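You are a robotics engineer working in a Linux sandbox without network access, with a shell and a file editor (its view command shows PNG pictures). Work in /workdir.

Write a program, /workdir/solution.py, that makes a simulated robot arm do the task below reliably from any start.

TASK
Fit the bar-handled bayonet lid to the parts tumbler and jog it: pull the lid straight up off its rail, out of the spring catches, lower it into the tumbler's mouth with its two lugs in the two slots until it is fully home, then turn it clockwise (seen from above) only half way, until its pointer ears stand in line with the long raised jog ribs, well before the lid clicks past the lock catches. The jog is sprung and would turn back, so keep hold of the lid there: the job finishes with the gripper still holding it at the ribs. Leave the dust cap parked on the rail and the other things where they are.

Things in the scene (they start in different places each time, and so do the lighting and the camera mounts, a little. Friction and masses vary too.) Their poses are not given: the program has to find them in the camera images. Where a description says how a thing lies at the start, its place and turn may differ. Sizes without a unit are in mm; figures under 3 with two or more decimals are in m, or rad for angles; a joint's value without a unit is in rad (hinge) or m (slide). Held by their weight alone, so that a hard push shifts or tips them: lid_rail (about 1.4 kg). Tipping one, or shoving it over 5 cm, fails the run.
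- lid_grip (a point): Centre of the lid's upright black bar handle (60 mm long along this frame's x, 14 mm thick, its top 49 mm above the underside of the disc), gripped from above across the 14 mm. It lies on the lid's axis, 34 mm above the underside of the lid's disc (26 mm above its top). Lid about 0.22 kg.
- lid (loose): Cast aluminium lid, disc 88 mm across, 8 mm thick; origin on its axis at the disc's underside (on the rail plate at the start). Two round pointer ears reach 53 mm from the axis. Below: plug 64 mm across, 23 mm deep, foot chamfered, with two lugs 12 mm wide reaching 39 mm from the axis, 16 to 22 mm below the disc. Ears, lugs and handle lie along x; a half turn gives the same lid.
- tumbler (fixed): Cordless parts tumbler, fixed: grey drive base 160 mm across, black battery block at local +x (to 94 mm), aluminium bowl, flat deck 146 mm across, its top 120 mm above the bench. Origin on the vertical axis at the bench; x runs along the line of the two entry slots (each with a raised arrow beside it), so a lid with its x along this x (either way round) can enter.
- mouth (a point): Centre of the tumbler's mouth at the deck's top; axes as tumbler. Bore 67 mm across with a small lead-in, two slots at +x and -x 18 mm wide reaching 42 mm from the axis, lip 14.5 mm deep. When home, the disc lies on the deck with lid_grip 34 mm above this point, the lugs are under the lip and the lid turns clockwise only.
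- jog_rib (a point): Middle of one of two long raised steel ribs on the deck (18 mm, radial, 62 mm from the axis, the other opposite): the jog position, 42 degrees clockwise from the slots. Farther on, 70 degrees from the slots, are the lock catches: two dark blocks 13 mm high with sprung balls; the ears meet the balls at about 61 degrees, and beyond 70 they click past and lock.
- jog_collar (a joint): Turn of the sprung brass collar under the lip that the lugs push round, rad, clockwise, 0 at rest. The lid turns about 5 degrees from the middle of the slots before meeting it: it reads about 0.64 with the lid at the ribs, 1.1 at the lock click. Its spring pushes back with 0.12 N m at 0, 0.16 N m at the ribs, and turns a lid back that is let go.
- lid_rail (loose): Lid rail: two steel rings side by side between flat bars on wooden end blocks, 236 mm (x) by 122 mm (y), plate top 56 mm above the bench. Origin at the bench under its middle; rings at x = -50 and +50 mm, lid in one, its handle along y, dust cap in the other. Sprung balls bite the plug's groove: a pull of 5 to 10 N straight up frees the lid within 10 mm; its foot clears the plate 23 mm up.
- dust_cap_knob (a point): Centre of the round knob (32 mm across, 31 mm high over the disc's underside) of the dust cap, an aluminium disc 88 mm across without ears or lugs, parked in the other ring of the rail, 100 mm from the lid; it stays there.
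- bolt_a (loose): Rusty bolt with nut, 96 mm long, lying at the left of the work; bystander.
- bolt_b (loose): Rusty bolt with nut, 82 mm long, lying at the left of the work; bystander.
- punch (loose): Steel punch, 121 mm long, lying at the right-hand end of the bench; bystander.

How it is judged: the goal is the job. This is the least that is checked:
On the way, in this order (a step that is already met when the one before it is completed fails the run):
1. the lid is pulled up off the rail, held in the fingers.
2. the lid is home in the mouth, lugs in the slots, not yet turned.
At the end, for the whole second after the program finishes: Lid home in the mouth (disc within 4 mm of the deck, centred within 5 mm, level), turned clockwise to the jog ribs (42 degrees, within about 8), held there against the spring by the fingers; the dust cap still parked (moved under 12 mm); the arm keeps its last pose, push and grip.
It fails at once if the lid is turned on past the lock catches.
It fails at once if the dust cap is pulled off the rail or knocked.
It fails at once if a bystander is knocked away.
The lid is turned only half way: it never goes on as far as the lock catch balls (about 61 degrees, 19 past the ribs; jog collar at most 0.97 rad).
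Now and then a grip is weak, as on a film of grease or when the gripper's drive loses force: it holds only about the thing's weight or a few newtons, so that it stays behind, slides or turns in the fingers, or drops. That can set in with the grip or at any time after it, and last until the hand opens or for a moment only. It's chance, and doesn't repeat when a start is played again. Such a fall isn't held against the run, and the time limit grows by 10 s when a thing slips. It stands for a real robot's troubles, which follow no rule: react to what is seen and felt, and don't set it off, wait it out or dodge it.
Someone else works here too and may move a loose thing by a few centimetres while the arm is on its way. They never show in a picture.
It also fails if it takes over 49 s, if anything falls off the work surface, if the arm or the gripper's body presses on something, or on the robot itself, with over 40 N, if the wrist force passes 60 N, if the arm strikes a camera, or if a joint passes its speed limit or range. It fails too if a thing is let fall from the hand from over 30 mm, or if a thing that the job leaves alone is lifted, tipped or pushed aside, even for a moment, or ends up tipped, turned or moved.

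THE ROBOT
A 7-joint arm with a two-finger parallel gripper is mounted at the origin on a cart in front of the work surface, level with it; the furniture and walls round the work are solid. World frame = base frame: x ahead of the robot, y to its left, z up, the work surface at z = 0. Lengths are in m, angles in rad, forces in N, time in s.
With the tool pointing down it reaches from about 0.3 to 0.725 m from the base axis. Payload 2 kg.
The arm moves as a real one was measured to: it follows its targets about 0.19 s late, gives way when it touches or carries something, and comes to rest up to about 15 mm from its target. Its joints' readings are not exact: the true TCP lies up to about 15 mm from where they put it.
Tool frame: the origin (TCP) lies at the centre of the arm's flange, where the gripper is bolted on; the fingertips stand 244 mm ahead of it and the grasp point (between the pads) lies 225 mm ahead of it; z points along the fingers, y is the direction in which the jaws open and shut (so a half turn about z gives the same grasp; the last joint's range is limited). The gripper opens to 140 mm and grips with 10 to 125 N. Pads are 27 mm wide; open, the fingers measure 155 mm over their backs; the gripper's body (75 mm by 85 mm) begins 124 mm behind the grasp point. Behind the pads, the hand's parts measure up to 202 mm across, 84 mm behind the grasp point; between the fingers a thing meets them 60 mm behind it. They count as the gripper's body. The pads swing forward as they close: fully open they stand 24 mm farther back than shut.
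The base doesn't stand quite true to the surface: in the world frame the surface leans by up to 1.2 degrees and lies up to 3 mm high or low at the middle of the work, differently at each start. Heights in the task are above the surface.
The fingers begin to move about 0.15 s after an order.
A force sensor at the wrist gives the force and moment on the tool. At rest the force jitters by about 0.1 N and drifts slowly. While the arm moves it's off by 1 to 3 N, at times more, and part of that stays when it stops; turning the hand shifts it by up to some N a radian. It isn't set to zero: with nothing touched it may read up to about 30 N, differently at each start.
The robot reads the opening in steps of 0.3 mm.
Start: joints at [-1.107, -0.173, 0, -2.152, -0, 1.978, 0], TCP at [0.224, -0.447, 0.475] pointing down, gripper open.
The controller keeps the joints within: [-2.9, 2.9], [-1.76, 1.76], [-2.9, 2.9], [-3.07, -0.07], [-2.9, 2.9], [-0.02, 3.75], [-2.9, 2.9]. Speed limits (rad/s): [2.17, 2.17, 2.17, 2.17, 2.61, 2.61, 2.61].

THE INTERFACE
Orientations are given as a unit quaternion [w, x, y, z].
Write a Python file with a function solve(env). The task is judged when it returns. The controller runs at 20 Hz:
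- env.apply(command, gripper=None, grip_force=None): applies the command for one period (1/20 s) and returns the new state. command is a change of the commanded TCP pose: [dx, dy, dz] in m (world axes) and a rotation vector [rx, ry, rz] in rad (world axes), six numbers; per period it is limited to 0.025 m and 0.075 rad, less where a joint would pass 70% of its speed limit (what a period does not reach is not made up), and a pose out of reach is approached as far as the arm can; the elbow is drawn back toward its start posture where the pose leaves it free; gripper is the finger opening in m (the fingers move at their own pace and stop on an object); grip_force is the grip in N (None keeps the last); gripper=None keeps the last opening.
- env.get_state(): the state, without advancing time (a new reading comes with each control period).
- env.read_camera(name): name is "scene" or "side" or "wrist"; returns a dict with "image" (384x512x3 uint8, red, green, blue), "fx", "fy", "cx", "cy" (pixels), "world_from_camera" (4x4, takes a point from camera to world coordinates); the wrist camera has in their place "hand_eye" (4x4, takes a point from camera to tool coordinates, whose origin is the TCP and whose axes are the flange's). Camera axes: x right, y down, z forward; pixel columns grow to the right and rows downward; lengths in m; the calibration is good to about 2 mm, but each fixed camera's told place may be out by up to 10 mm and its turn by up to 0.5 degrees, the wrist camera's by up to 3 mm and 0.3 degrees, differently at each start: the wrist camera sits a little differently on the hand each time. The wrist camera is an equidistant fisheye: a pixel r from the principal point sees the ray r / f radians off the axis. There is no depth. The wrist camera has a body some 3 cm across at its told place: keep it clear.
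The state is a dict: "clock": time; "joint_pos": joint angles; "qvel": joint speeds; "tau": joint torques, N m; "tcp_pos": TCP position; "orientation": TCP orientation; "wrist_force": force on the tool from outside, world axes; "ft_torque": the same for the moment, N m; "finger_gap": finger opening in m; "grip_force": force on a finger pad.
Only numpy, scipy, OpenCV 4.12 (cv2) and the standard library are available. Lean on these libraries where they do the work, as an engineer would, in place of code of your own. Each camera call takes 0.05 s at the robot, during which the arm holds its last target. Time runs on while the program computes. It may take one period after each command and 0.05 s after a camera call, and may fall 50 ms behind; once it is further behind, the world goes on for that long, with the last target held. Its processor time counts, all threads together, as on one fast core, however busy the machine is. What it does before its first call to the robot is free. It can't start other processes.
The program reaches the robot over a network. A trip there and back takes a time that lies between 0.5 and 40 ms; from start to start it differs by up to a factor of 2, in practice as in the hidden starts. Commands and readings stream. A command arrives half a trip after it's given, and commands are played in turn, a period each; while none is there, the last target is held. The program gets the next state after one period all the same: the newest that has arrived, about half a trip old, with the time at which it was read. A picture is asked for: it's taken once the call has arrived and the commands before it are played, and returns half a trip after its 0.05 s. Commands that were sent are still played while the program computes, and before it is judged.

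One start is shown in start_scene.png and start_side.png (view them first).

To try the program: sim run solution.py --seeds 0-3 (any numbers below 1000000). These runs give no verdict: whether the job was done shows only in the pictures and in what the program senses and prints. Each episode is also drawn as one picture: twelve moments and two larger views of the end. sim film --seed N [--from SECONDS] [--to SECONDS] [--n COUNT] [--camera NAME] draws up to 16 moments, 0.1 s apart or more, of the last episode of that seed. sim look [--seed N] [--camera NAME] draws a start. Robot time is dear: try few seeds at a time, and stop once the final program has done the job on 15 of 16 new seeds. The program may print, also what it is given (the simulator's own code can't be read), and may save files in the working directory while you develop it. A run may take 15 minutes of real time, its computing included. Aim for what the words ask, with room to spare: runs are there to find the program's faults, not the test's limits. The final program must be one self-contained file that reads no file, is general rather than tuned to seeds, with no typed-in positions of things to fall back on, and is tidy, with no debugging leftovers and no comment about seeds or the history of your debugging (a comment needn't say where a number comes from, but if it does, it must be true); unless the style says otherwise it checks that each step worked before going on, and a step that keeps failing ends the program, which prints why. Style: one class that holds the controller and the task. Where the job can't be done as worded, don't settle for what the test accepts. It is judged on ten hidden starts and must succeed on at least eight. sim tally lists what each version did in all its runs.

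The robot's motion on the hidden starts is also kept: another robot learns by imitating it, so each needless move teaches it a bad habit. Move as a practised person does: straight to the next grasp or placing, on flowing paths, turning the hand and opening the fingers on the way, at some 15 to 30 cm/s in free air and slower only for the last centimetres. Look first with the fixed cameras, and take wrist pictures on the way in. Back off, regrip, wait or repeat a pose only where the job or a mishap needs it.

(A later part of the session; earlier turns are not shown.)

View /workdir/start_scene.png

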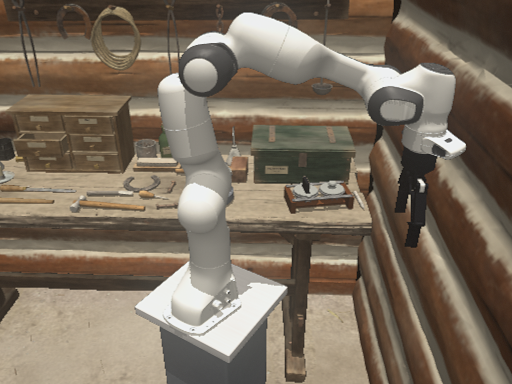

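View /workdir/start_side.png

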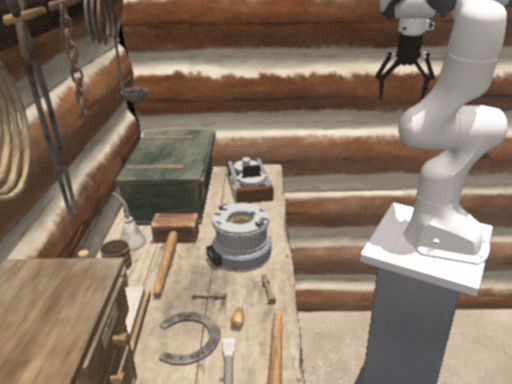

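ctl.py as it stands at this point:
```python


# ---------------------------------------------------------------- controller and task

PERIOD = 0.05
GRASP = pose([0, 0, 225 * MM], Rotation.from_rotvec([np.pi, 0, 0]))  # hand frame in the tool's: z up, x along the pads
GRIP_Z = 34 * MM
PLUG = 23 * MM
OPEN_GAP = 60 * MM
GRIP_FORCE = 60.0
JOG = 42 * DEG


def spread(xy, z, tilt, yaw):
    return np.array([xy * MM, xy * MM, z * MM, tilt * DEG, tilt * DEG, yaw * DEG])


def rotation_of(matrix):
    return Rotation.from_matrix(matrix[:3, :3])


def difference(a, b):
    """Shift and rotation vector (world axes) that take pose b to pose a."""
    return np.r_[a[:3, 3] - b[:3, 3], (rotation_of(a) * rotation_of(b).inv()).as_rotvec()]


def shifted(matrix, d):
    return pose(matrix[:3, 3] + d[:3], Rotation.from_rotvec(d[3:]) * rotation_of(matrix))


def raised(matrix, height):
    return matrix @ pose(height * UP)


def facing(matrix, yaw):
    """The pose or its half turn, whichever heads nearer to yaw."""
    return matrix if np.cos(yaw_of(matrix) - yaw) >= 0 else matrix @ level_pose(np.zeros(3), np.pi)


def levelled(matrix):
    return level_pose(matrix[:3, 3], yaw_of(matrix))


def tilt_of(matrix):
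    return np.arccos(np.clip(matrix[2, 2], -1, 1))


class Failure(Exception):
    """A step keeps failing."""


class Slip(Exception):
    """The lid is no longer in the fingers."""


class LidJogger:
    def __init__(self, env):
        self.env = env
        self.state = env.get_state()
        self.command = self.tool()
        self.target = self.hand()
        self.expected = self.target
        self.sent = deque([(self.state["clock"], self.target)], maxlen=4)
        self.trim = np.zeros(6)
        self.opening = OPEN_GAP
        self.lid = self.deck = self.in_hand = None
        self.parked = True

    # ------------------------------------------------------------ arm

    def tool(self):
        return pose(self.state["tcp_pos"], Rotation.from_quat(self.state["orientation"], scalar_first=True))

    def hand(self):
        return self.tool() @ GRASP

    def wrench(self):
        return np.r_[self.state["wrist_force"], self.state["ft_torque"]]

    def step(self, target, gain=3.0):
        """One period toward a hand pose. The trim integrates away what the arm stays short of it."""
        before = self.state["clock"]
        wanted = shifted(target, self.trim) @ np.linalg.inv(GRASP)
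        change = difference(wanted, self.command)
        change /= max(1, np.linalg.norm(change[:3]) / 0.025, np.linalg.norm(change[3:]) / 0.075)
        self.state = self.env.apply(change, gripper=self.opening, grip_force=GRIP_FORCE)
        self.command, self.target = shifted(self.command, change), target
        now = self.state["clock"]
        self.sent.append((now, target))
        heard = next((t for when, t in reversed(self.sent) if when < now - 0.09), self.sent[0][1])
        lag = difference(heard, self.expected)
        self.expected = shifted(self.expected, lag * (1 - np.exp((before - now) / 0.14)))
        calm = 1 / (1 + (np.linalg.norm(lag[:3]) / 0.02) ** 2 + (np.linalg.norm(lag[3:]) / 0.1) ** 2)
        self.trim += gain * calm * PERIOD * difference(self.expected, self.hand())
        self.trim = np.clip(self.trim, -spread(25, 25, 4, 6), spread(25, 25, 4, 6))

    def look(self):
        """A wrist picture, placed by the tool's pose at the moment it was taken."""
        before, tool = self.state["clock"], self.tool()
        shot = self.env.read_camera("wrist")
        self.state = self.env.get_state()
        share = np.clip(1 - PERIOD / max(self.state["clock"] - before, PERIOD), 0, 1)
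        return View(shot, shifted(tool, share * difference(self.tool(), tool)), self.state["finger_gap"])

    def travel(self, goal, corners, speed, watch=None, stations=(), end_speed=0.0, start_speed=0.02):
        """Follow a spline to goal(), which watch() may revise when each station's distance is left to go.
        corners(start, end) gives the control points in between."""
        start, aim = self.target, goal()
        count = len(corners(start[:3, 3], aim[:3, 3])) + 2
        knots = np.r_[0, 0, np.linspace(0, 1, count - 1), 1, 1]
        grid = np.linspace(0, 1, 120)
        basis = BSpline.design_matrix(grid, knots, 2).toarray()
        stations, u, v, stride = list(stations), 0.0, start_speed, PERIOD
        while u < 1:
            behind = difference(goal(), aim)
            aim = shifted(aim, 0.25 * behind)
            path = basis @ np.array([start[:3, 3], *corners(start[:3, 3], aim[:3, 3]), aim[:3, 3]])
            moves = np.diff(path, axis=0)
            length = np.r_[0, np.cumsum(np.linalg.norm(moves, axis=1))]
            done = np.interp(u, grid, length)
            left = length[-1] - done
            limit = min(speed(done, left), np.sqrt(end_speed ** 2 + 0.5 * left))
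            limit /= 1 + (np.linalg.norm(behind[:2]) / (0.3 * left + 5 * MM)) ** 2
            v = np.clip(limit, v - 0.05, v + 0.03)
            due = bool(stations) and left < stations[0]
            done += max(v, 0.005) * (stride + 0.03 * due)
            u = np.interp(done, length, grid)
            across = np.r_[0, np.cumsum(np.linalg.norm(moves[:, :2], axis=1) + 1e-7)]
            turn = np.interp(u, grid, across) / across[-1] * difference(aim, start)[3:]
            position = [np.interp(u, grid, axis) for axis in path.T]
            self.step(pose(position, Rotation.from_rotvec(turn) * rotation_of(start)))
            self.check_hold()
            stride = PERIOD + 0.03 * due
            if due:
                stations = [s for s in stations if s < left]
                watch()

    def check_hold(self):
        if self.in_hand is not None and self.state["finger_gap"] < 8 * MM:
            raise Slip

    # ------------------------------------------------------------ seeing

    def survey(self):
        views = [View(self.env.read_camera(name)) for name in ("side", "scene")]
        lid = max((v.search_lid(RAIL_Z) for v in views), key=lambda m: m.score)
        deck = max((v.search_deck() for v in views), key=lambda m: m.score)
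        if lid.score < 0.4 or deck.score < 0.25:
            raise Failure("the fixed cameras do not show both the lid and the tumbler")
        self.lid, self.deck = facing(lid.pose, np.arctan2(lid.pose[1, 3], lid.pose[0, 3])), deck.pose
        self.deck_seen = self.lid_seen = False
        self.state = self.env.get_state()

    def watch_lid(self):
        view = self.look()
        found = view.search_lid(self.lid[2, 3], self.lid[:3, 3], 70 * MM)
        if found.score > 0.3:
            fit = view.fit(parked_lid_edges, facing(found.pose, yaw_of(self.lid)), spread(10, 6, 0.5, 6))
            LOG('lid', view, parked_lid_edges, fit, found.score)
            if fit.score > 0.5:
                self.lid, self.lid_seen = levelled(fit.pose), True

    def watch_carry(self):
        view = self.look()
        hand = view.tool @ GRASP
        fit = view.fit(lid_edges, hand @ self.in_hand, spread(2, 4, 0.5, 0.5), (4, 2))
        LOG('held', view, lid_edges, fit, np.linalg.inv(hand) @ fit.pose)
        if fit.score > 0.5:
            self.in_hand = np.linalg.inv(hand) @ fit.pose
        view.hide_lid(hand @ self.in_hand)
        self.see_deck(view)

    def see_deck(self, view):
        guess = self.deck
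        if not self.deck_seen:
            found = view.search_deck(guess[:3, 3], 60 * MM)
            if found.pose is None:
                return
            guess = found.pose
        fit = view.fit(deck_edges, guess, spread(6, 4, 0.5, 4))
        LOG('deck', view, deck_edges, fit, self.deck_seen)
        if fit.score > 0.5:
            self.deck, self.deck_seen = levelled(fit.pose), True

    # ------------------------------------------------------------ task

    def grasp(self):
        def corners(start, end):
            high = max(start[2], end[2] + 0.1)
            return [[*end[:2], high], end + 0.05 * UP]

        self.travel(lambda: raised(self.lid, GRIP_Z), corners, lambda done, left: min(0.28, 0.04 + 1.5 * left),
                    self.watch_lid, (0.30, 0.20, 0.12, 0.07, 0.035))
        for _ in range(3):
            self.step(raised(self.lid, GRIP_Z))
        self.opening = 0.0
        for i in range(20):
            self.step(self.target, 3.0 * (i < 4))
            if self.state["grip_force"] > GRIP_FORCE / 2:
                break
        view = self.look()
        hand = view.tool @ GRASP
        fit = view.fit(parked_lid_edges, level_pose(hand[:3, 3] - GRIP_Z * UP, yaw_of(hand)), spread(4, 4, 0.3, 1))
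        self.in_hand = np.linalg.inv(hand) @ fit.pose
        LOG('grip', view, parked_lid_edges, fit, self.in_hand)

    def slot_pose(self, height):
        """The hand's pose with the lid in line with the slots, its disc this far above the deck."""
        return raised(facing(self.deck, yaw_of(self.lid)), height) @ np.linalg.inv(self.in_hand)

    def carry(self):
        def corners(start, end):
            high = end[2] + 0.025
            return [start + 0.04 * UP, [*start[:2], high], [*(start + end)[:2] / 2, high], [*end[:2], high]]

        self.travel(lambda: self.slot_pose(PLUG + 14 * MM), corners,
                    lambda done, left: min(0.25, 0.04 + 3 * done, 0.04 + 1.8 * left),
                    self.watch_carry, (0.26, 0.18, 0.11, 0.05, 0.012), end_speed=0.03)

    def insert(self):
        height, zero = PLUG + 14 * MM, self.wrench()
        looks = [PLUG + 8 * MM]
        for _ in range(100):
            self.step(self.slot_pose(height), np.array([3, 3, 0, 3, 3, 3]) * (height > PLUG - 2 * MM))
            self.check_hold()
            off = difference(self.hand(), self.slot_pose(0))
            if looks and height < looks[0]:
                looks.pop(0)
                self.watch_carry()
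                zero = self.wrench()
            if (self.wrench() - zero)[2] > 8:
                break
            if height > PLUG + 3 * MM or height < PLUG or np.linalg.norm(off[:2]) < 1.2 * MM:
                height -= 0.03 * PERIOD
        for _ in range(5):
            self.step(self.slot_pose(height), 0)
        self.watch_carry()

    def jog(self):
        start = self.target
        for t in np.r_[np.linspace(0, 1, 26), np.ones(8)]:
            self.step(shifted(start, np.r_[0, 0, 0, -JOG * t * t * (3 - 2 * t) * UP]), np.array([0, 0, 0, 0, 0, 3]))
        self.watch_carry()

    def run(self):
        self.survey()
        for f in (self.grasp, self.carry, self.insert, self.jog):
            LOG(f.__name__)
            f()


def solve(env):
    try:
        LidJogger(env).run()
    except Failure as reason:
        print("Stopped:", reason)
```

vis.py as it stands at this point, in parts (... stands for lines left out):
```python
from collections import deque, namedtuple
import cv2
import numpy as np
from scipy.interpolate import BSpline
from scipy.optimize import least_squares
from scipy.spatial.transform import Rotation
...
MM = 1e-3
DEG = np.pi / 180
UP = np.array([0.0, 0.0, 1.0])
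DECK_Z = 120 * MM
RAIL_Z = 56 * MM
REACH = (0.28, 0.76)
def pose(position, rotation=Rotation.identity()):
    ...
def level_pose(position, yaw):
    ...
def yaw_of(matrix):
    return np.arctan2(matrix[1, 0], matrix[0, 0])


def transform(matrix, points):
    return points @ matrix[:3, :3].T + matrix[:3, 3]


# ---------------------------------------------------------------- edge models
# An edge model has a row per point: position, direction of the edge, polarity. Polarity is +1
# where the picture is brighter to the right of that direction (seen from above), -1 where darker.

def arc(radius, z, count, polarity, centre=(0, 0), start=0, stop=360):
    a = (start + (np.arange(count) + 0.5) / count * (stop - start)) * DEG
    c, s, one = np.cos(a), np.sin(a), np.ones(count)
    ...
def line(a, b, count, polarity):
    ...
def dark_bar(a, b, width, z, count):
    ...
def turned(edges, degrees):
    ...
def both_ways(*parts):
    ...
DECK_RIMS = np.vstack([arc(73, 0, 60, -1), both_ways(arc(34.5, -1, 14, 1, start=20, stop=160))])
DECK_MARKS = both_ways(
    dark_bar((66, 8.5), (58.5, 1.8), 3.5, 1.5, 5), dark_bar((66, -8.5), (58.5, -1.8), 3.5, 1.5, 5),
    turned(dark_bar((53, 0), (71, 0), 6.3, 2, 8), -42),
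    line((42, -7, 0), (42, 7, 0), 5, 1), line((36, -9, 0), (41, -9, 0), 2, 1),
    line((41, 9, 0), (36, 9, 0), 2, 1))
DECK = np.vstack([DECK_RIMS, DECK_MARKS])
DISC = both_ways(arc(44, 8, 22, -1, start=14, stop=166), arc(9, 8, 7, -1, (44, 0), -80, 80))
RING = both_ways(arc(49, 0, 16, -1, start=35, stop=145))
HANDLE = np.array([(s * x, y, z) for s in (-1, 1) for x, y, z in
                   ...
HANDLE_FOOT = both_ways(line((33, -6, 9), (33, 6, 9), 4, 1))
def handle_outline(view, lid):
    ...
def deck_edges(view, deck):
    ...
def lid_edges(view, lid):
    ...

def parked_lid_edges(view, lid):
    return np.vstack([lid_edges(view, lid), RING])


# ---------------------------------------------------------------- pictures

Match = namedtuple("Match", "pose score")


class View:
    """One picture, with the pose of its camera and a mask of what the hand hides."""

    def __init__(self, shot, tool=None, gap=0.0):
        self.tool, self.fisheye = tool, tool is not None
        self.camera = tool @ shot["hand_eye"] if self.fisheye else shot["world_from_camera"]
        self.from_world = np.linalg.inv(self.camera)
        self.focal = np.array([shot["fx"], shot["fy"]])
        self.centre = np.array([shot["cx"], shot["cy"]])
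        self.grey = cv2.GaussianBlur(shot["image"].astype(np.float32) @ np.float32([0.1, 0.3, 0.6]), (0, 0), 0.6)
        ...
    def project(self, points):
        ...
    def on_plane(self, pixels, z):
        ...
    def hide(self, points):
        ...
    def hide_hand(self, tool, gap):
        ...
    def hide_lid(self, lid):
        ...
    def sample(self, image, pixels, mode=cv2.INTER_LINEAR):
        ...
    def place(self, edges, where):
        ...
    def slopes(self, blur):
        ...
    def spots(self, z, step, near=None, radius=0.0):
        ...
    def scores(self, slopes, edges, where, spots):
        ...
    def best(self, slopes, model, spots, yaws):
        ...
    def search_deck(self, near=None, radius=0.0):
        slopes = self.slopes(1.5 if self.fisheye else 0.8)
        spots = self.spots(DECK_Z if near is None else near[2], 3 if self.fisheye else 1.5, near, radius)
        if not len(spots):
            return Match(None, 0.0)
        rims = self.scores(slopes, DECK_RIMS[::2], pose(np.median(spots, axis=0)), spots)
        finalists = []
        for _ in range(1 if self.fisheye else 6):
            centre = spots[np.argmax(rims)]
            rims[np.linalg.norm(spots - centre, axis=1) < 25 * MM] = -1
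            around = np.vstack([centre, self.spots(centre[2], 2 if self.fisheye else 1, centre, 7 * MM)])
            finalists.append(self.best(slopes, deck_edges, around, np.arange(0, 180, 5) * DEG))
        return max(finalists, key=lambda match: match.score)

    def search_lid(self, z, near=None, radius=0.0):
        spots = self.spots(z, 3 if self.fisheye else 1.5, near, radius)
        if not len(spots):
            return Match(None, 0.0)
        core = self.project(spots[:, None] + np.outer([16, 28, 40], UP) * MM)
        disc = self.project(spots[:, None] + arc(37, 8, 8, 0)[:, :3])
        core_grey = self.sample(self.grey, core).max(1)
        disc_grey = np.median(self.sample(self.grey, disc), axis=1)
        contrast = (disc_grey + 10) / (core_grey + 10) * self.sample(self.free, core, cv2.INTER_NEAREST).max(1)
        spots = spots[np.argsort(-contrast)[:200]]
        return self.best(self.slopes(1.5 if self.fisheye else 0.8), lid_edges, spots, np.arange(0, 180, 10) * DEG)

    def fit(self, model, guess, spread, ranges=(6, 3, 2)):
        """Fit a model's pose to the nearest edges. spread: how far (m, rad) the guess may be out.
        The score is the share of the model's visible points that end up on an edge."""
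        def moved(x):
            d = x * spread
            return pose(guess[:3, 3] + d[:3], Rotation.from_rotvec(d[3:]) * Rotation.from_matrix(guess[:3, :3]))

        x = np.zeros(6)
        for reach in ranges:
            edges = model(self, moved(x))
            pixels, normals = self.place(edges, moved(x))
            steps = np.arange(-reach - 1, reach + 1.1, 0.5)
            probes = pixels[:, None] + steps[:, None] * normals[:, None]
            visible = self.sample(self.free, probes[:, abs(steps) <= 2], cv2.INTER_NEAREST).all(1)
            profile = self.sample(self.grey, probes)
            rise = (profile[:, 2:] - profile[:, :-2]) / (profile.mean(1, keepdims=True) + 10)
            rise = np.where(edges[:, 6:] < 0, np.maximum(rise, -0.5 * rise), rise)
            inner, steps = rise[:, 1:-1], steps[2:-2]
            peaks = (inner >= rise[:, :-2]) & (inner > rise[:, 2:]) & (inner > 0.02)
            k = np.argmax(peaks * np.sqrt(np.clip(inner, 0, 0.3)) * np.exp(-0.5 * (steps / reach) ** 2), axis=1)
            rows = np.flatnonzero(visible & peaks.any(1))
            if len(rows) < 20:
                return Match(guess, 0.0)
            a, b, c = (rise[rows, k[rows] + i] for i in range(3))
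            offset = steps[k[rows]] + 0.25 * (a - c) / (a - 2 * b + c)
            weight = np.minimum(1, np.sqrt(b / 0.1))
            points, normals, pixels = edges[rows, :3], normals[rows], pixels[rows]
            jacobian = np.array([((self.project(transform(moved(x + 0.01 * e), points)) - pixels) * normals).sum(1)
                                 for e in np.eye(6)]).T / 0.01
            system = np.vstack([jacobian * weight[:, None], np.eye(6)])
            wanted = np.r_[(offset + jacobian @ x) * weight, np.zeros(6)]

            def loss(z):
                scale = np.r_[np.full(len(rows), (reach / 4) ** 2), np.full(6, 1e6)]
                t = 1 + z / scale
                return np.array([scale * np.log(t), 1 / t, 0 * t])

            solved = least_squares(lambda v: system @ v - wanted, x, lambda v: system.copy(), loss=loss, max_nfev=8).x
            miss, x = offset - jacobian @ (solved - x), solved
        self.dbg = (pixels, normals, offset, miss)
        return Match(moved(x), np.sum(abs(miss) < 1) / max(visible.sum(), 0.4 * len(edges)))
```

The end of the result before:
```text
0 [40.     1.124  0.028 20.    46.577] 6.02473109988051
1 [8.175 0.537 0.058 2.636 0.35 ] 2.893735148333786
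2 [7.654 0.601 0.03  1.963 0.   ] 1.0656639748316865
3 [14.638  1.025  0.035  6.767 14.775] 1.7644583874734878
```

```bash
cd /workdir; cat > ctl.py <<'E'


# ---------------------------------------------------------------- controller and task

class Failure(Exception):
    """A step keeps failing: the program ends."""


class Mishap(Exception):
    """The lid has to be found and gripped again."""


class LidJogger:
    """Poses are 4x4 matrices in the frame that the arm's own readings span. The hand frame lies
    between the pads, z up and x along them, so that it is parallel to a lid that it holds."""

    def __init__(self, env):
        self.env = env
        self.state = env.get_state()
        self.command = self.tool()
        self.target = self.hand()
        self.sent = deque([(self.state["clock"], self.target)], maxlen=10)
        self.trim = np.zeros(6)
        self.push = np.zeros(6)
        self.trip = 0.0
        self.opening = OPEN_GAP
        self.weak_periods = 0
        self.lid = self.deck = self.in_hand = None
        self.lid_seen = self.deck_seen = False
        self.parked = True

    # ------------------------------------------------------------ arm

    def tool(self):
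        return pose(self.state["tcp_pos"], Rotation.from_quat(self.state["orientation"], scalar_first=True))

    def hand(self):
        return self.tool() @ HAND

    def held_lid(self):
        return self.hand() @ self.in_hand

    def force(self):
        return np.array(self.state["wrist_force"])

    def expected(self):
        """Where the hand should be by now, given how late the arm follows."""
        when = self.state["clock"] - ARM_LAG - self.trip
        for (t0, a), (t1, b) in zip(self.sent, list(self.sent)[1:]):
            if when < t1:
                return shifted(a, difference(b, a) * np.clip((when - t0) / max(t1 - t0, 1e-3), 0, 1))
        return self.target

    def step(self, target, servo=ALL_AXES):
        """One period toward a hand pose. On the servo axes a PI loop takes out the arm's sag and
        stiction; on the others the correction is frozen, and the arm gives way to what it touches."""
        error = difference(self.expected(), self.hand())
        calm = 1 / (1 + (np.linalg.norm(difference(target, self.target)[:3]) / (6 * MM)) ** 2)
        self.trim = np.clip(self.trim + 5.0 * PERIOD * calm * servo * error, -MAX_TRIM, MAX_TRIM)
        self.push = np.where(servo, 0.6 * calm * error, self.push)
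        change = difference(shifted(target, self.trim + self.push) @ np.linalg.inv(HAND), self.command)
        change /= max(1, np.linalg.norm(change[:3]) / 0.025, np.linalg.norm(change[3:]) / 0.075)
        self.state = self.env.apply(change, gripper=self.opening, grip_force=GRIP_FORCE)
        self.command, self.target = shifted(self.command, change), target
        self.sent.append((self.state["clock"], target))
        self.weak_periods = 0 if self.grip_is_firm() else self.weak_periods + 1
        if self.in_hand is not None and self.state["finger_gap"] < 7 * MM:
            raise Mishap("the lid slid out of the fingers")

    def grip_is_firm(self):
        return self.state["grip_force"] > GRIP_FORCE / 2 and self.state["finger_gap"] < 15.5 * MM

    def rebase(self):
        """Make the present pose the target without changing the command, so that the servo fights no contact."""
        self.target = self.hand()
        self.trim, self.push = difference(self.command @ HAND, self.target), np.zeros(6)
        self.sent = deque([(self.state["clock"], self.target)], maxlen=10)

    def travel(self, goal, corners, speed, watch=None, stations=(), start_speed=0.02, end_speed=0.0):
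        """Follow a spline to goal(), turning on the way. corners(start, end) gives the control points
        in between. watch(left) may revise the goal; it is called as each station's distance is left."""
        start, aim, zero = self.target, goal(), self.force()
        count = len(corners(start[:3, 3], aim[:3, 3])) + 2
        grid = np.linspace(0, 1, 120)
        basis = BSpline.design_matrix(grid, np.r_[0, 0, np.linspace(0, 1, count - 1), 1, 1], 2).toarray()
        u, v, looked = 0.0, start_speed, False
        while u < 1:
            behind = difference(goal(), aim)
            aim = shifted(aim, 0.25 * behind)
            path = basis @ np.array([start[:3, 3], *corners(start[:3, 3], aim[:3, 3]), aim[:3, 3]])
            moves = np.diff(path, axis=0)
            length = np.r_[0, np.cumsum(np.linalg.norm(moves, axis=1) + 1e-7)]
            across = np.r_[0, np.cumsum(np.linalg.norm(moves[:, :2], axis=1) + 1e-5)]
            turn = difference(aim, start)[3:]
            done = np.interp(u, grid, length)
            left = length[-1] - done
            twist = np.linalg.norm(turn) / across[-1] * np.interp(u, grid[1:], np.diff(across) / np.diff(length))
            limit = min(speed, np.sqrt(end_speed ** 2 + 0.6 * left), 0.045 + 2 * left, 1.0 / (twist + 1e-6))
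            limit /= 1 + (np.linalg.norm(behind[:2]) / (0.3 * left + 4 * MM)) ** 2
            v = max(0.005, np.clip(limit, v - 0.05, v + 0.03))
            due = any(left < s for s in stations)
            # A picture holds the arm's target for a period: the steps on either side make that up.
            u = np.interp(done + v * (PERIOD + 0.03 * (due or looked)), length, grid)
            turned_so_far = Rotation.from_rotvec(turn * np.interp(u, grid, across) / across[-1])
            self.step(pose([np.interp(u, grid, axis) for axis in path.T], turned_so_far * rotation_of(start)))
            if np.linalg.norm(self.force() - zero) > BUMP_FORCE:
                self.back_off()
                raise Mishap("the hand met something on its way")
            looked = due
            if due:
                stations = [s for s in stations if s <= left]
                watch(left)

    def move(self, goal, speed=0.2):
        self.travel(lambda: goal, lambda start, end: [[*start[:2], max(start[2], end[2])]], speed)

    def back_off(self):
        self.rebase()
        self.trim[:] = 0
        for _ in range(10):
            self.step(shifted(self.target, np.r_[3 * MM * UP, 0, 0, 0]))

    def close_fingers(self):
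        """Grip the handle, and say whether the grip is firm."""
        self.opening = 0.0
        for _ in range(20):
            self.step(self.target, ALL_AXES * (self.state["finger_gap"] > 25 * MM))
            if self.grip_is_firm():
                return self.state["finger_gap"] > 8 * MM
        return False

    def open_fingers(self, gap):
        self.in_hand, self.opening = None, gap
        for _ in range(16):
            self.step(self.target, NO_AXES)
            if self.state["finger_gap"] > gap - 2 * MM:
                break

    # ------------------------------------------------------------ seeing

    def survey(self):
        """Rough places of the lid and the tumbler, from the fixed cameras."""
        views = [View(self.env.read_camera(name)) for name in ("side", "scene")]
        lid = max((view.search_lid(RAIL_Z) for view in views), key=score_of)
        deck = max((view.search_deck() for view in views), key=score_of)
        if lid.score < 0.4 or deck.score < 0.25:
            raise Failure("the fixed cameras do not show both the lid and the tumbler")
        self.lid, self.deck = facing(lid.pose, bearing_of(lid.pose)), deck.pose
        self.state = self.env.get_state()
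        LOG('survey', extra=(self.lid[:3,3]*1e3, lid.score, self.deck[:3,3]*1e3, deck.score))

    def look(self):
        """A wrist picture, placed by the tool's pose when it was taken: one period before the next state."""
        before, tool = self.state["clock"], self.tool()
        shot = self.env.read_camera("wrist")
        self.state = self.env.get_state()
        self.trip = np.clip(self.state["clock"] - before - PERIOD, 0, 0.04)
        share = np.clip(1 - PERIOD / max(self.state["clock"] - before, PERIOD), 0, 1)
        return View(shot, shifted(tool, share * difference(self.tool(), tool)), self.state["finger_gap"])

    def watch_lid(self, left):
        """Track the lid on the way in; it may have been moved."""
        view = self.look()
        if self.parked:
            found = view.search_lid(self.lid[2, 3], self.lid[:3, 3], 75 * MM)
            if found.score > 0.33:
                found = view.fit(parked_lid_edges, facing(found.pose, yaw_of(self.lid)), spread(10, 6, 0.5, 6))
                LOG('lid', view, parked_lid_edges, found, left)
        else:
            found = view.fit(lid_edges, self.lid, spread(8, 6, 4, 5))
            LOG('lid', view, lid_edges, found, left)
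        seen = found.score > 0.45
        if seen:
            self.lid = levelled(found.pose) if self.parked else found.pose
        elif left < 0.08 and not self.lid_seen:
            raise Mishap("the lid is not where it was seen")
        self.lid_seen = seen

    def see_held_lid(self, view):
        """Where the lid sits in the fingers. If it does not show there, try where it may have slid to."""
        hand = view.tool @ HAND
        found = view.fit(lid_edges, hand @ self.in_hand, spread(2, 3, 0.5, 0.5), (4, 2))
        needed = 0.62
        if found.score < needed:
            slid = max((view.fit(lid_edges, hand @ pose([0, self.in_hand[1, 3], -GRIP_Z - slide * MM]),
                                 spread(3, 4, 3, 0.5), (4, 2)) for slide in (-4, 8, 18)), key=score_of)
            if slid.score > found.score + 0.15:
                found, needed = slid, 0.5
        LOG('held', view, lid_edges, found, np.linalg.inv(hand) @ found.pose)
        if found.score >= needed:
            self.in_hand = np.linalg.inv(hand) @ found.pose

    def see_deck(self, view):
        found = view.fit(deck_edges, self.deck, spread(6, 4, 0.5, 3)) if self.deck_seen else NO_MATCH
        if found.score < 0.65:
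            rough = view.search_deck(self.deck[:3, 3], 60 * MM)
            if rough.score > 0.1:
                found = max(found, view.fit(deck_edges, rough.pose, spread(8, 8, 0.5, 4)), key=score_of)
        if found.pose is not None: LOG('deck', view, deck_edges, found, self.deck_seen)
        if found.score > (0.55 if self.deck_seen else 0.65):
            self.deck, self.deck_seen = levelled(found.pose), True

    def watch_lid_and_deck(self, left=0.0):
        view = self.look()
        self.see_held_lid(view)
        view.hide_lid(view.tool @ HAND @ self.in_hand)
        self.see_deck(view)

    def find_again(self):
        """After a mishap, look for the lid from above, wherever it has come to rest."""
        last = self.lid if self.in_hand is None else self.held_lid()
        self.in_hand, self.opening = None, OPEN_GAP
        yaw = yaw_of(self.hand())
        for offset in ((30, 0), (70, -60), (70, 60)):
            above = level_pose([*last[:2, 3], DECK_Z + 0.12], yaw) @ pose([*np.multiply(offset, MM), 0])
            self.move(above)
            view = self.look()
            found = view.search_fallen_lid(last[:3, 3])
            if found.pose is not None: LOG('fallen', view, lid_edges, found)
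            self.state = self.env.get_state()
            if found.score > 0.55:
                self.lid, self.parked = facing(found.pose, bearing_of(found.pose)), False
                if tilt_of(self.lid) > 40 * DEG:
                    raise Failure("the lid lies too far over to be gripped from above")
                return
        raise Failure("the lid is not to be seen upright anywhere near where it was lost")

    # ------------------------------------------------------------ task

    def seat(self, height=0.0, turn=0.0):
        """The hand's pose with the lid's disc this far above the deck, turned clockwise from the slots."""
        slots = facing(self.deck, bearing_of(self.deck) + JOG / 2)
        return slots @ level_pose(height * UP, -turn) @ np.linalg.inv(self.in_hand)

    def lid_on_deck(self):
        """The held lid's offset from the mouth, its height above the deck and its clockwise turn."""
        lid = facing(np.linalg.inv(self.deck) @ self.held_lid(), -JOG / 2)
        return np.linalg.norm(lid[:2, 3]), lid[2, 3], -yaw_of(lid)

    def lid_is_home(self):
        offset, height, _ = self.lid_on_deck()
        return offset < 8 * MM and height < 6 * MM

    def grasp(self):
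        def corners(start, end):
            axis, middle = self.lid[:3, 2], (start + end)[:2] / 2
            over = end + axis * max(start[2] - end[2], 0.02) / axis[2]
            if np.linalg.norm((end - start)[:2]) < 0.3 or not far:
                middle = (start + over)[:2] / 2
            else:
                middle *= max(1, 0.45 / np.linalg.norm(middle))  # keeps clear of the arm's own base
            return [[*middle, over[2]], over, end + 0.3 * (over - end)]

        far = True
        self.lid_seen = False
        self.travel(lambda: raised(self.lid, GRIP_Z), corners, 0.28, self.watch_lid, (0.3, 0.2, 0.12, 0.07, 0.03))
        for _ in range(20):
            if np.linalg.norm(difference(self.hand(), raised(self.lid, GRIP_Z))[:2]) < 2.5 * MM:
                break
            self.step(raised(self.lid, GRIP_Z))
        self.target = raised(self.lid, GRIP_Z)
        if not self.close_fingers():
            self.open_fingers(OPEN_GAP)
            if not self.close_fingers():
                self.open_fingers(OPEN_GAP)
                raise Mishap("the fingers get no firm hold of the handle")
        self.in_hand = pose((np.linalg.inv(self.hand()) @ self.lid)[:3, 3])
        self.rebase()

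    def pull(self):
        """Pull the lid straight up out of the catches, and say whether it came along."""
        start, zero = self.target, self.force()
        for i in range(1, 50):
            self.step(shifted(start, np.r_[min(2.5 * i, 35) * MM * UP, 0, 0, 0]))
            if self.hand()[2, 3] - start[2, 3] > 12 * MM:
                break
            if np.linalg.norm(self.force() - zero) > BUMP_FORCE:
                raise Failure("the lid does not come free")
        self.see_held_lid(self.look())
        return self.in_hand[2, 3] > -GRIP_Z - 10 * MM and self.weak_periods < 4

    def put_back(self):
        """Set a lid that slipped during the pull down again, and let go of it."""
        lift = max(0.0, self.held_lid()[2, 3] - self.lid[2, 3])
        self.move(shifted(self.hand(), np.r_[-lift * UP, 0, 0, 0]), 0.06)
        self.open_fingers(OPEN_GAP)

    def carry(self):
        def corners(start, end):
            high = max(start[2], end[2] + 25 * MM)
            return [[*start[:2], start[2] + 0.2 * (high - start[2])], [*start[:2], high],
                    [*(start + end)[:2] / 2, high], [*end[:2], high]]

        self.travel(lambda: self.seat(HOVER), corners, 0.25, self.watch_lid_and_deck,
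                    (0.24, 0.15, 0.08, 0.025), start_speed=0.06, end_speed=0.035)
        if not self.deck_seen:
            raise Failure("the wrist camera does not find the tumbler's mouth")

    def insert(self):
        """Lower the lid under force control until it is home. If it lands on the deck, feel round for the slots."""
        z, zero = self.target[2, 3], self.force()
        looked, blocked, waited = False, 0, 0
        while blocked < 100:
            offset, height, _ = self.lid_on_deck()
            press = (self.force() - zero)[2]
            if self.lid_is_home() and press > 0.6 * PRESS:
                return True
            if height < -15 * MM or z < self.hand()[2, 3] - 60 * MM:
                break
            entered = height < PLUG - 6 * MM
            blocked += press > 0.5 * PRESS
            speed = 0.04 * np.clip(1 - press / PRESS, -1, 1)
            if height > PLUG + 2 * MM and offset > 2 * MM and waited < 20:
                speed, waited = min(speed, 0.008), waited + 1
            z -= speed * PERIOD
            size, angle = np.clip((blocked - 12) / 60, 0, 1), 0.2 * blocked
            target = self.seat(turn=3 * DEG * size * np.sin(1.6 * angle))
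            target[:2, 3] += 4 * MM * size * np.array([np.cos(angle), np.sin(angle)])
            target[2, 3] = z
            self.step(target, TURNING if entered else ALL_BUT_HEIGHT)
            if (not looked and height < PLUG + 12 * MM) or (press > 0.5 * PRESS and blocked % 30 == 8):
                looked = True
                self.watch_lid_and_deck()
        return False

    def turn_to(self, angle):
        """Turn the seated lid, keeping it pressed down. Stops early if the lid jams or the grip fails."""
        start, first = self.target, self.lid_on_deck()[2]
        zero, count = self.state["ft_torque"][2], int(8 + abs(angle - first) / (2.5 * DEG))
        sweep = difference(self.seat(turn=angle), start)[5]
        for i in range(1, count + 20):
            t = min(1, i / count)
            self.step(shifted(start, np.r_[0, 0, 0, sweep * t * t * (3 - 2 * t) * UP]), YAW_ONLY)
            if angle > first and (self.state["ft_torque"][2] - zero > JAM_TORQUE or self.weak_periods > 5):
                return False
            if t == 1 and abs(self.lid_on_deck()[2] - angle) < 0.7 * DEG:
                break
        return True

    def jog(self):
        """Turn to the ribs and check, in a picture and in the grip, that the lid is held there."""
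        for _ in range(4):
            if self.weak_periods > 2:
                in_hand = self.in_hand
                self.open_fingers(30 * MM)
                self.close_fingers()
                self.in_hand = in_hand
            if self.turn_to(JOG):
                self.watch_lid_and_deck()
                if abs(self.lid_on_deck()[2] - JOG) > 2 * DEG:
                    self.turn_to(JOG)
                if self.grip_is_firm() and self.lid_is_home() and abs(self.lid_on_deck()[2] - JOG) < 3 * DEG:
                    return
            jammed = self.grip_is_firm()
            self.turn_to(0.0)
            if jammed:
                for _ in range(6):
                    self.step(shifted(self.target, np.r_[-1.5 * MM * UP, 0, 0, 0]), NO_AXES)
        raise Failure("the lid cannot be turned to the ribs and held there")

    def fit_lid(self):
        for _ in range(3):
            LOG('grasp')
            self.grasp()
            if self.deck_seen and self.lid_is_home():
                break
            LOG('pull')
            if self.pull():
                break
            print("The lid slipped during the pull.")
            self.put_back()
        else:
            raise Failure("the lid keeps slipping during the pull")
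        for _ in range(3):
            if not self.lid_is_home():
                LOG('carry')
                self.carry()
            LOG('insert')
            if self.insert():
                return
            self.back_off()
        raise Failure("the lid does not go into the mouth")

    def run(self):
        self.survey()
        for _ in range(4):
            try:
                self.fit_lid()
                LOG('jog')
                self.jog()
                print("The lid is home and held %.0f degrees from the slots." % (self.lid_on_deck()[2] / DEG))
                return
            except Mishap as mishap:
                print("Trying again:", mishap)
                self.find_again()
        raise Failure("too many mishaps")


def solve(env):
    try:
        LidJogger(env).run()
    except (Failure, Mishap) as reason:
        print("Stopped:", reason)
E
python3 - <<'E'
s=open('vis.py').read()
a=s.index("DECK_Z =");b=s.index("# ---------------------------------------------------------------- edge models")
s=s[:a]+'''DECK_Z = 120 * MM        # the deck above the bench
RAIL_Z = 56 * MM         # the parked lid's underside above the bench
GRIP_Z = 34 * MM         # the grip above the lid's underside
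PLUG = 23 * MM           # the plug's depth below it
JOG = 42 * DEG           # from the slots to the ribs
REACH = (0.28, 0.76)

PERIOD = 0.05
ARM_LAG = 0.185
OPEN_GAP = 60 * MM
HOVER = PLUG + 14 * MM   # where the carry ends and the force-controlled descent begins
GRIP_FORCE = 60.0
PRESS = 8.0              # push that seats the lid
BUMP_FORCE = 25.0
JAM_TORQUE = 0.8

HAND = np.array([[1, 0, 0, 0], [0, -1, 0, 0], [0, 0, -1, 225 * MM], [0, 0, 0, 1]])  # hand frame in the tool's
MAX_TRIM = np.array([25 * MM] * 3 + [5 * DEG] * 3)
ALL_AXES, NO_AXES = np.ones(6), np.zeros(6)
ALL_BUT_HEIGHT, TURNING, YAW_ONLY = np.array([[1, 1, 0, 1, 1, 1], [0, 0, 0, 1, 1, 1], [0, 0, 0, 0, 0, 1]])


# ---------------------------------------------------------------- poses

def pose(position, rotation=Rotation.identity()):
    matrix = np.eye(4)
    matrix[:3, :3], matrix[:3, 3] = rotation.as_matrix(), position
    return matrix


def level_pose(position, yaw):
    return pose(position, Rotation.from_rotvec(yaw * UP))


def rotation_of(matrix):
    return Rotation.from_matrix(matrix[:3, :3])


def yaw_of(matrix):
    return np.arctan2(matrix[1, 0], matrix[0, 0])


def tilt_of(matrix):
    return np.arccos(np.clip(matrix[2, 2], -1, 1))


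def bearing_of(matrix):
    return np.arctan2(matrix[1, 3], matrix[0, 3])


def transform(matrix, points):
    return points @ matrix[:3, :3].T + matrix[:3, 3]


def difference(a, b):
    """Shift and rotation vector (world axes) that take pose b to pose a."""
    return np.r_[a[:3, 3] - b[:3, 3], (rotation_of(a) * rotation_of(b).inv()).as_rotvec()]


def shifted(matrix, d):
    return pose(matrix[:3, 3] + d[:3], Rotation.from_rotvec(d[3:]) * rotation_of(matrix))


def raised(matrix, height):
    return matrix @ pose(height * UP)


def levelled(matrix):
    return level_pose(matrix[:3, 3], yaw_of(matrix))


def facing(matrix, yaw):
    """The pose or its half turn, whichever heads nearer to yaw."""
    return matrix if np.cos(yaw_of(matrix) - yaw) >= 0 else matrix @ level_pose(np.zeros(3), np.pi)


def spread(xy, z, tilt, yaw):
    """How far a guessed pose may be out, from mm and degrees."""
    return np.array([xy * MM, xy * MM, z * MM, tilt * DEG, tilt * DEG, yaw * DEG])


'''+s[b:]
s=s.replace('''Match = namedtuple("Match", "pose score")
''','''Match = namedtuple("Match", "pose score")
NO_MATCH = Match(None, 0.0)


def score_of(match):
    return match.score
''').replace("return Match(None, 0.0)","return NO_MATCH").replace("key=lambda match: match.score","key=score_of")
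s=s.replace('''    def fit(self, model, guess, spread,''','''    def search_fallen_lid(self, near):
        """A lid at any height from the bench to the top of the deck, upright or leaning."""
        found = NO_MATCH
        for z in (PLUG, RAIL_Z, RAIL_Z + PLUG + 8 * MM, DECK_Z, DECK_Z + PLUG):
            rough = self.search_lid(z, near, 0.2)
            if rough.score > 0.2:
                found = max(found, self.fit(lid_edges, rough.pose, spread(15, 15, 15, 10), (8, 6, 4, 3, 2)), key=score_of)
        return found

    def fit(self, model, guess, leeway,''')
s=s.replace('''        def moved(x):
            d = x * spread
            return pose(guess[:3, 3] + d[:3], Rotation.from_rotvec(d[3:]) * Rotation.from_matrix(guess[:3, :3]))
''','''        def moved(x):
            return shifted(guess, x * leeway)
''').replace("spread: how far","leeway: how far").replace("        self.dbg = (pixels, normals, offset, miss)\n","")
open('vis.py','w').write(s)
E
cat vis.py ctl.py harness.py > dev.py; sim run dev.py --seeds 0-1
```

```text
seed 0: ran (16.42 s, 0.37 s of it while the program computed)
  peaks (forces smoothed over 0.04 s; joint_speed as a share of its limit): {'wrist_N': 7.78, 'joint_speed': 0.41}
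  printed:
    The lid slipped during the pull.
    Trying again: the lid slid out of the fingers
    The lid is home and held 43 degrees from the slots.
    id 44632 end 15.1
seed 1: ran (12.88 s, 0.19 s of it while the program computed)
  peaks (forces smoothed over 0.04 s; joint_speed as a share of its limit): {'wrist_N': 7.82, 'joint_speed': 0.36}
  printed:
    The lid is home and held 43 degrees from the slots.
    id 59065 end 11.6
seed 0 drawn, picture: /workdir/pics/film_16_0.png
seed 1 drawn, picture: /workdir/pics/film_16_1.png
2 run
```

```bash
cd /workdir; python3 an.py 59065 6.5 20 2; python3 an.py 44632 4 8 2
```

View /workdir/v.png

View /workdir/pics/film_16_1.png

```text
== 59065
== 44632
Traceback (most recent call last):
  File "/workdir/an.py", line 18, in <module>
    H=pose(s['tcp_pos'],Rotation.from_quat(s['orientation'],scalar_first=True))@GRASP; w=np.r_[s['wrist_force'],s['ft_torque']]
                                                                                ^^^^^
NameError: name 'GRASP' is not defined
Traceback (most recent call last):
  File "/workdir/an.py", line 18, in <module>
    H=pose(s['tcp_pos'],Rotation.from_quat(s['orientation'],scalar_first=True))@GRASP; w=np.r_[s['wrist_force'],s['ft_torque']]
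                                                                                ^^^^^
NameError: name 'GRASP' is not defined
```

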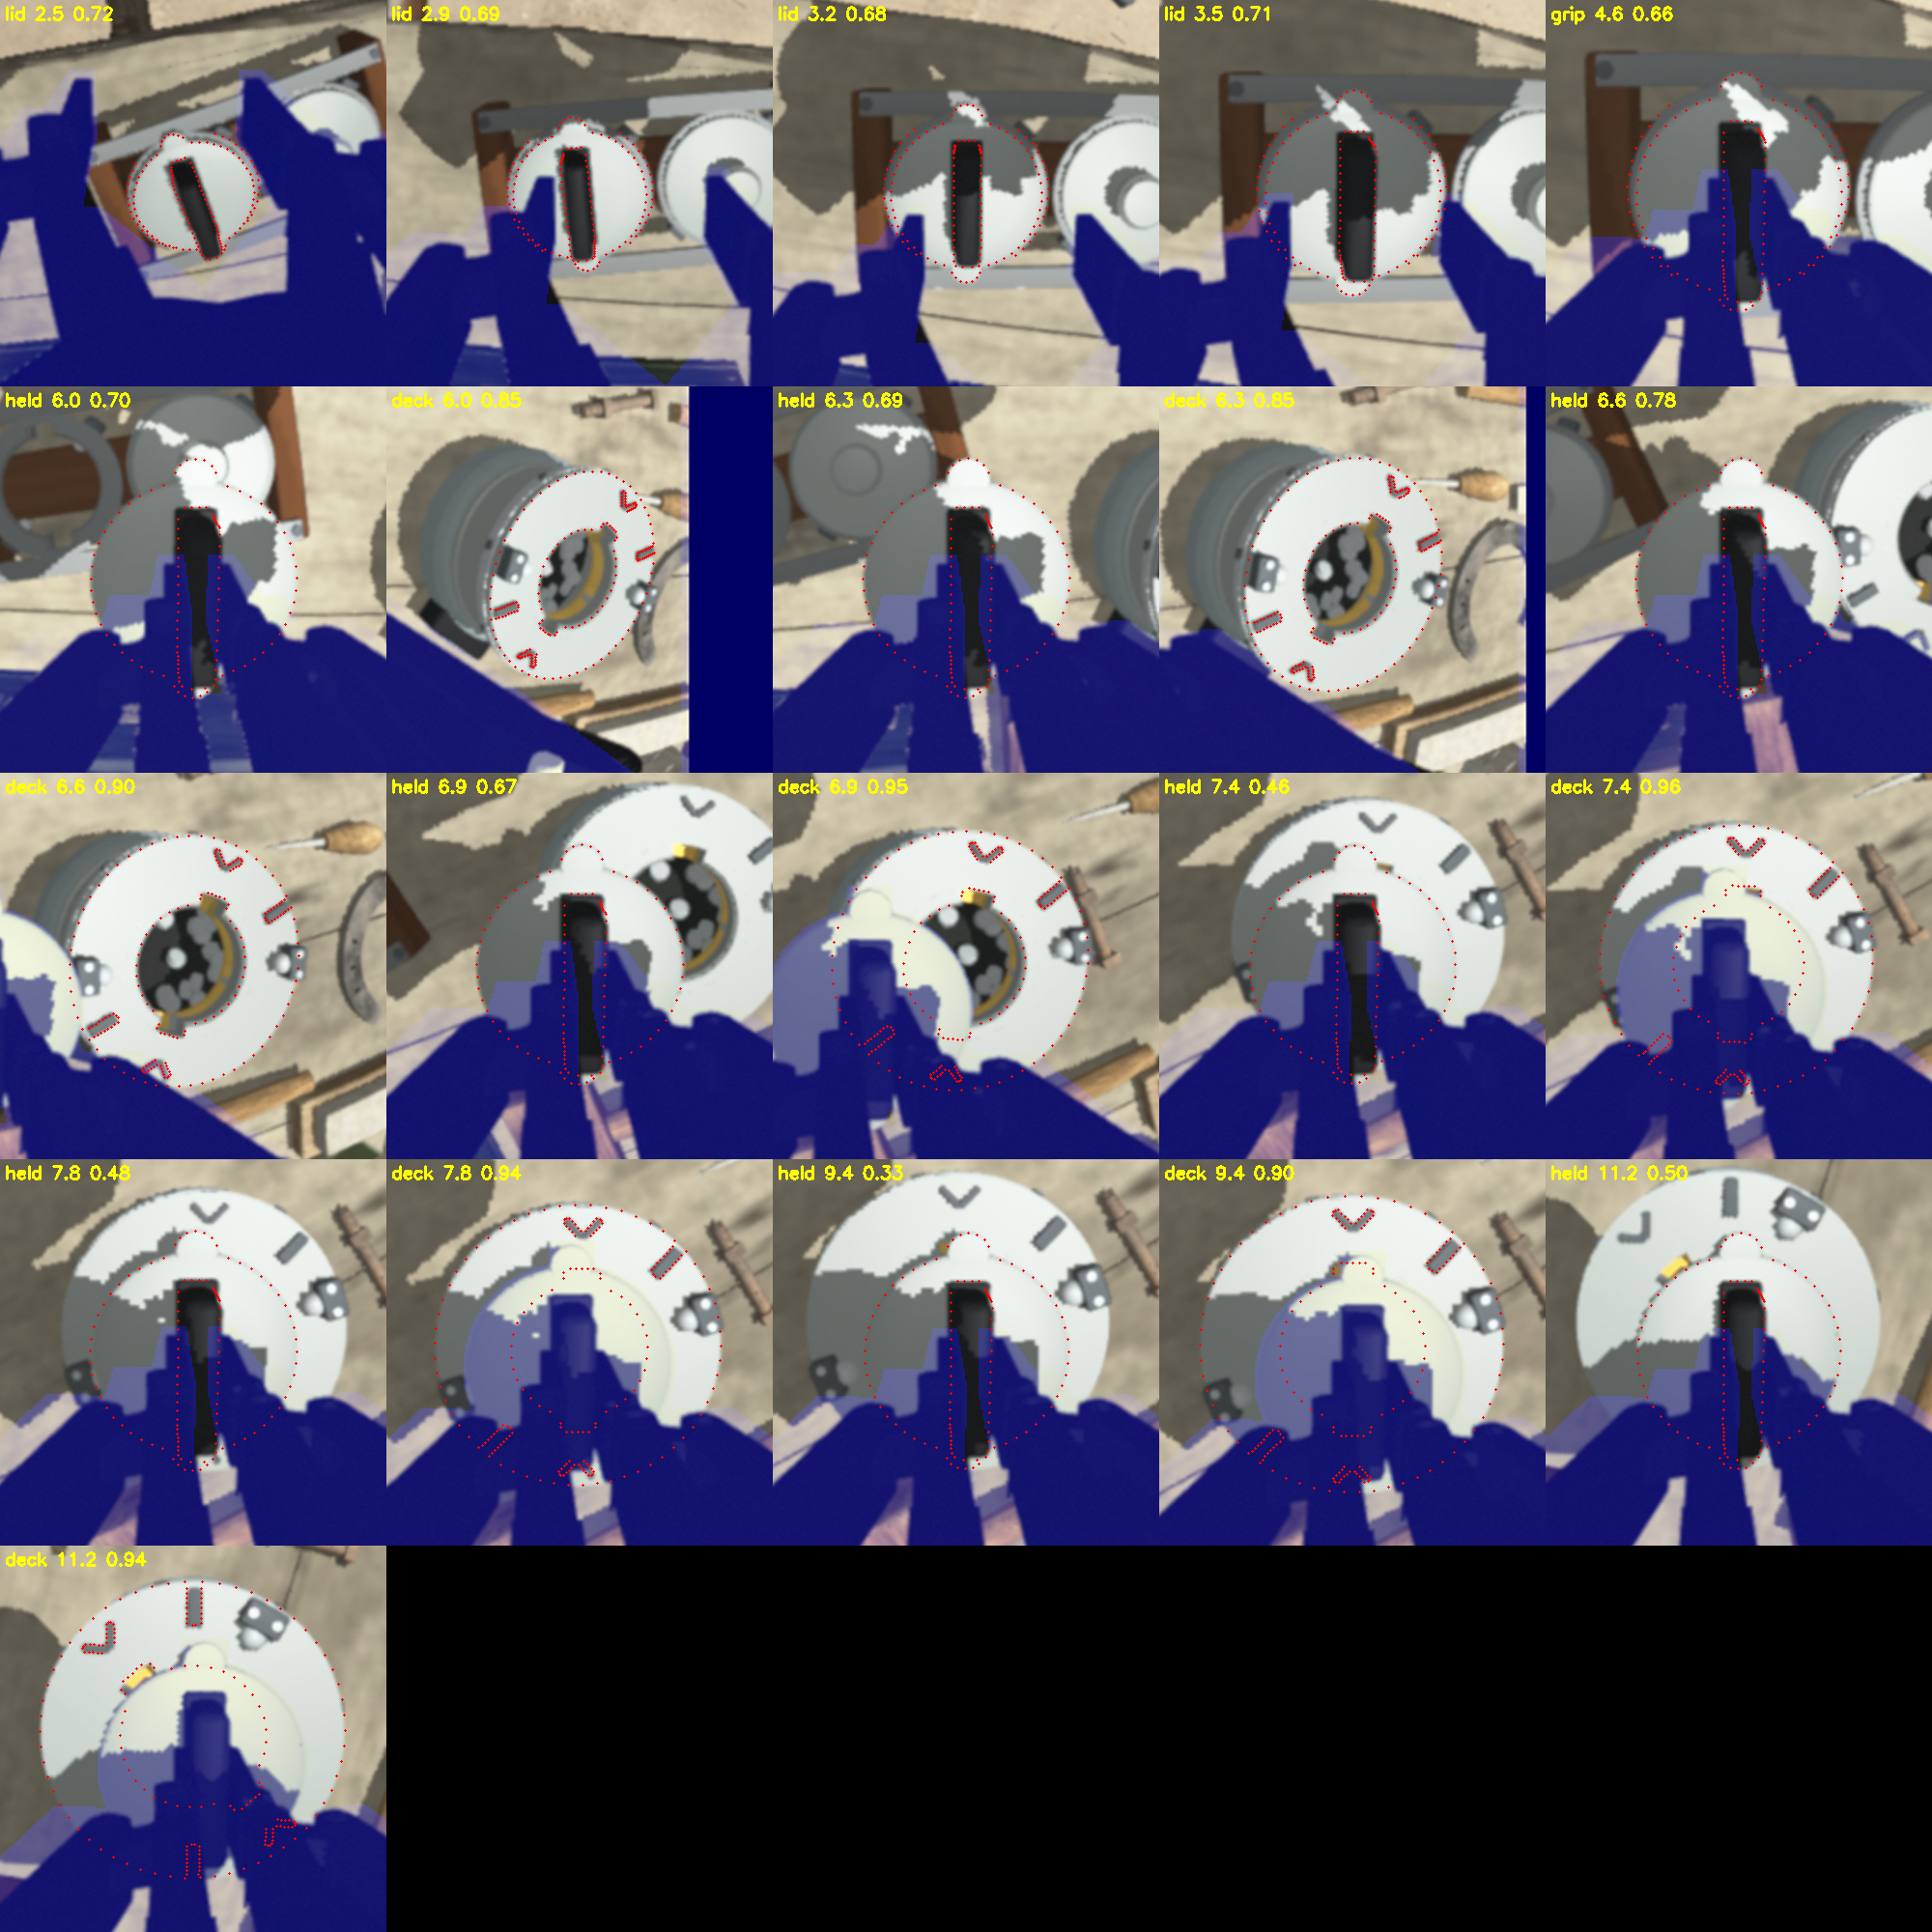

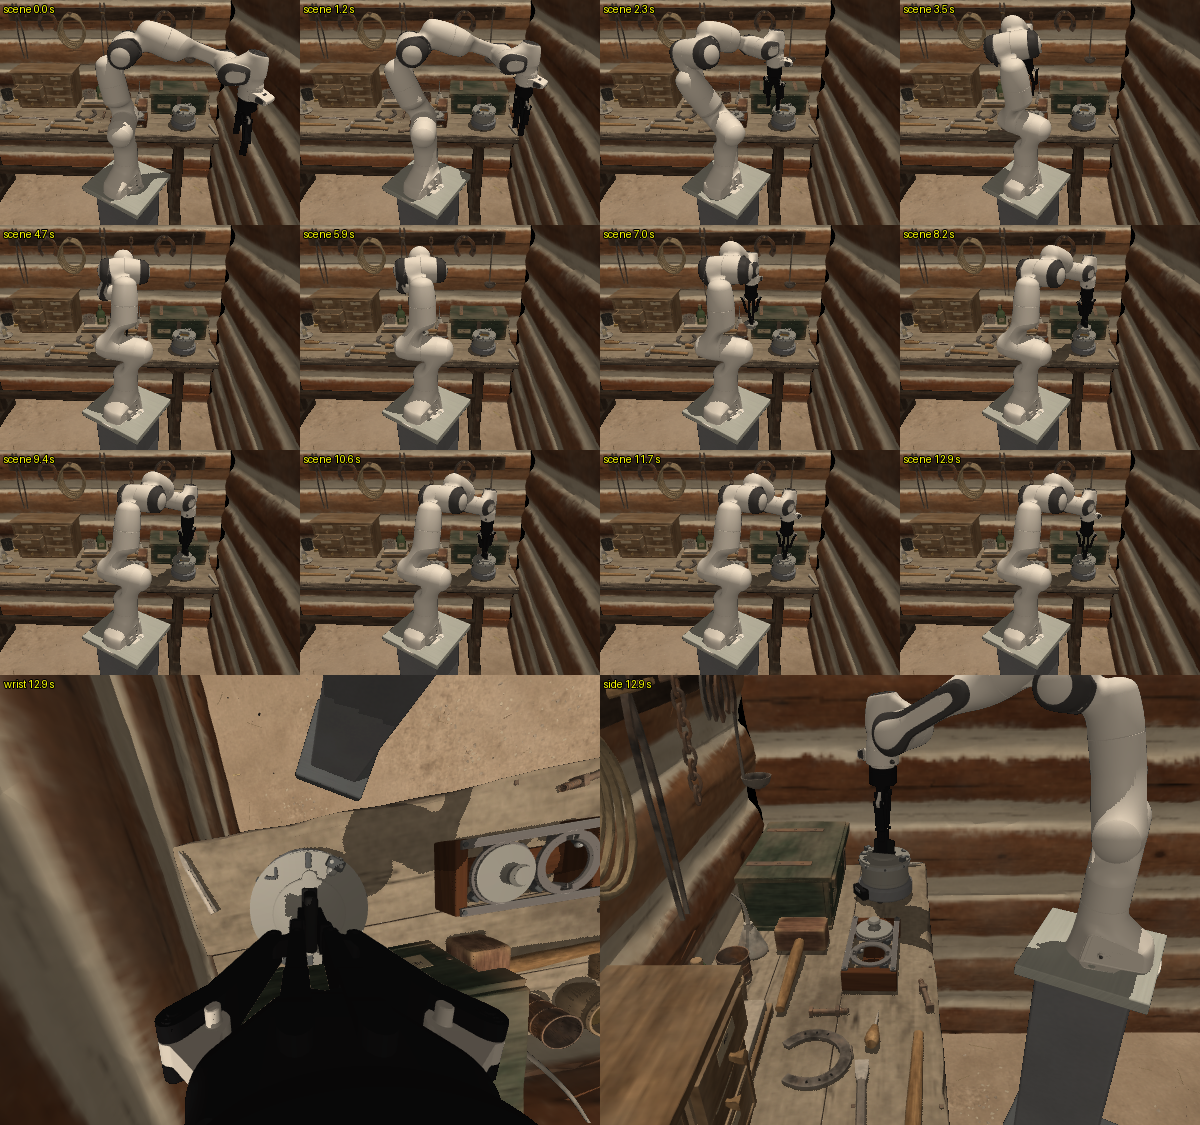

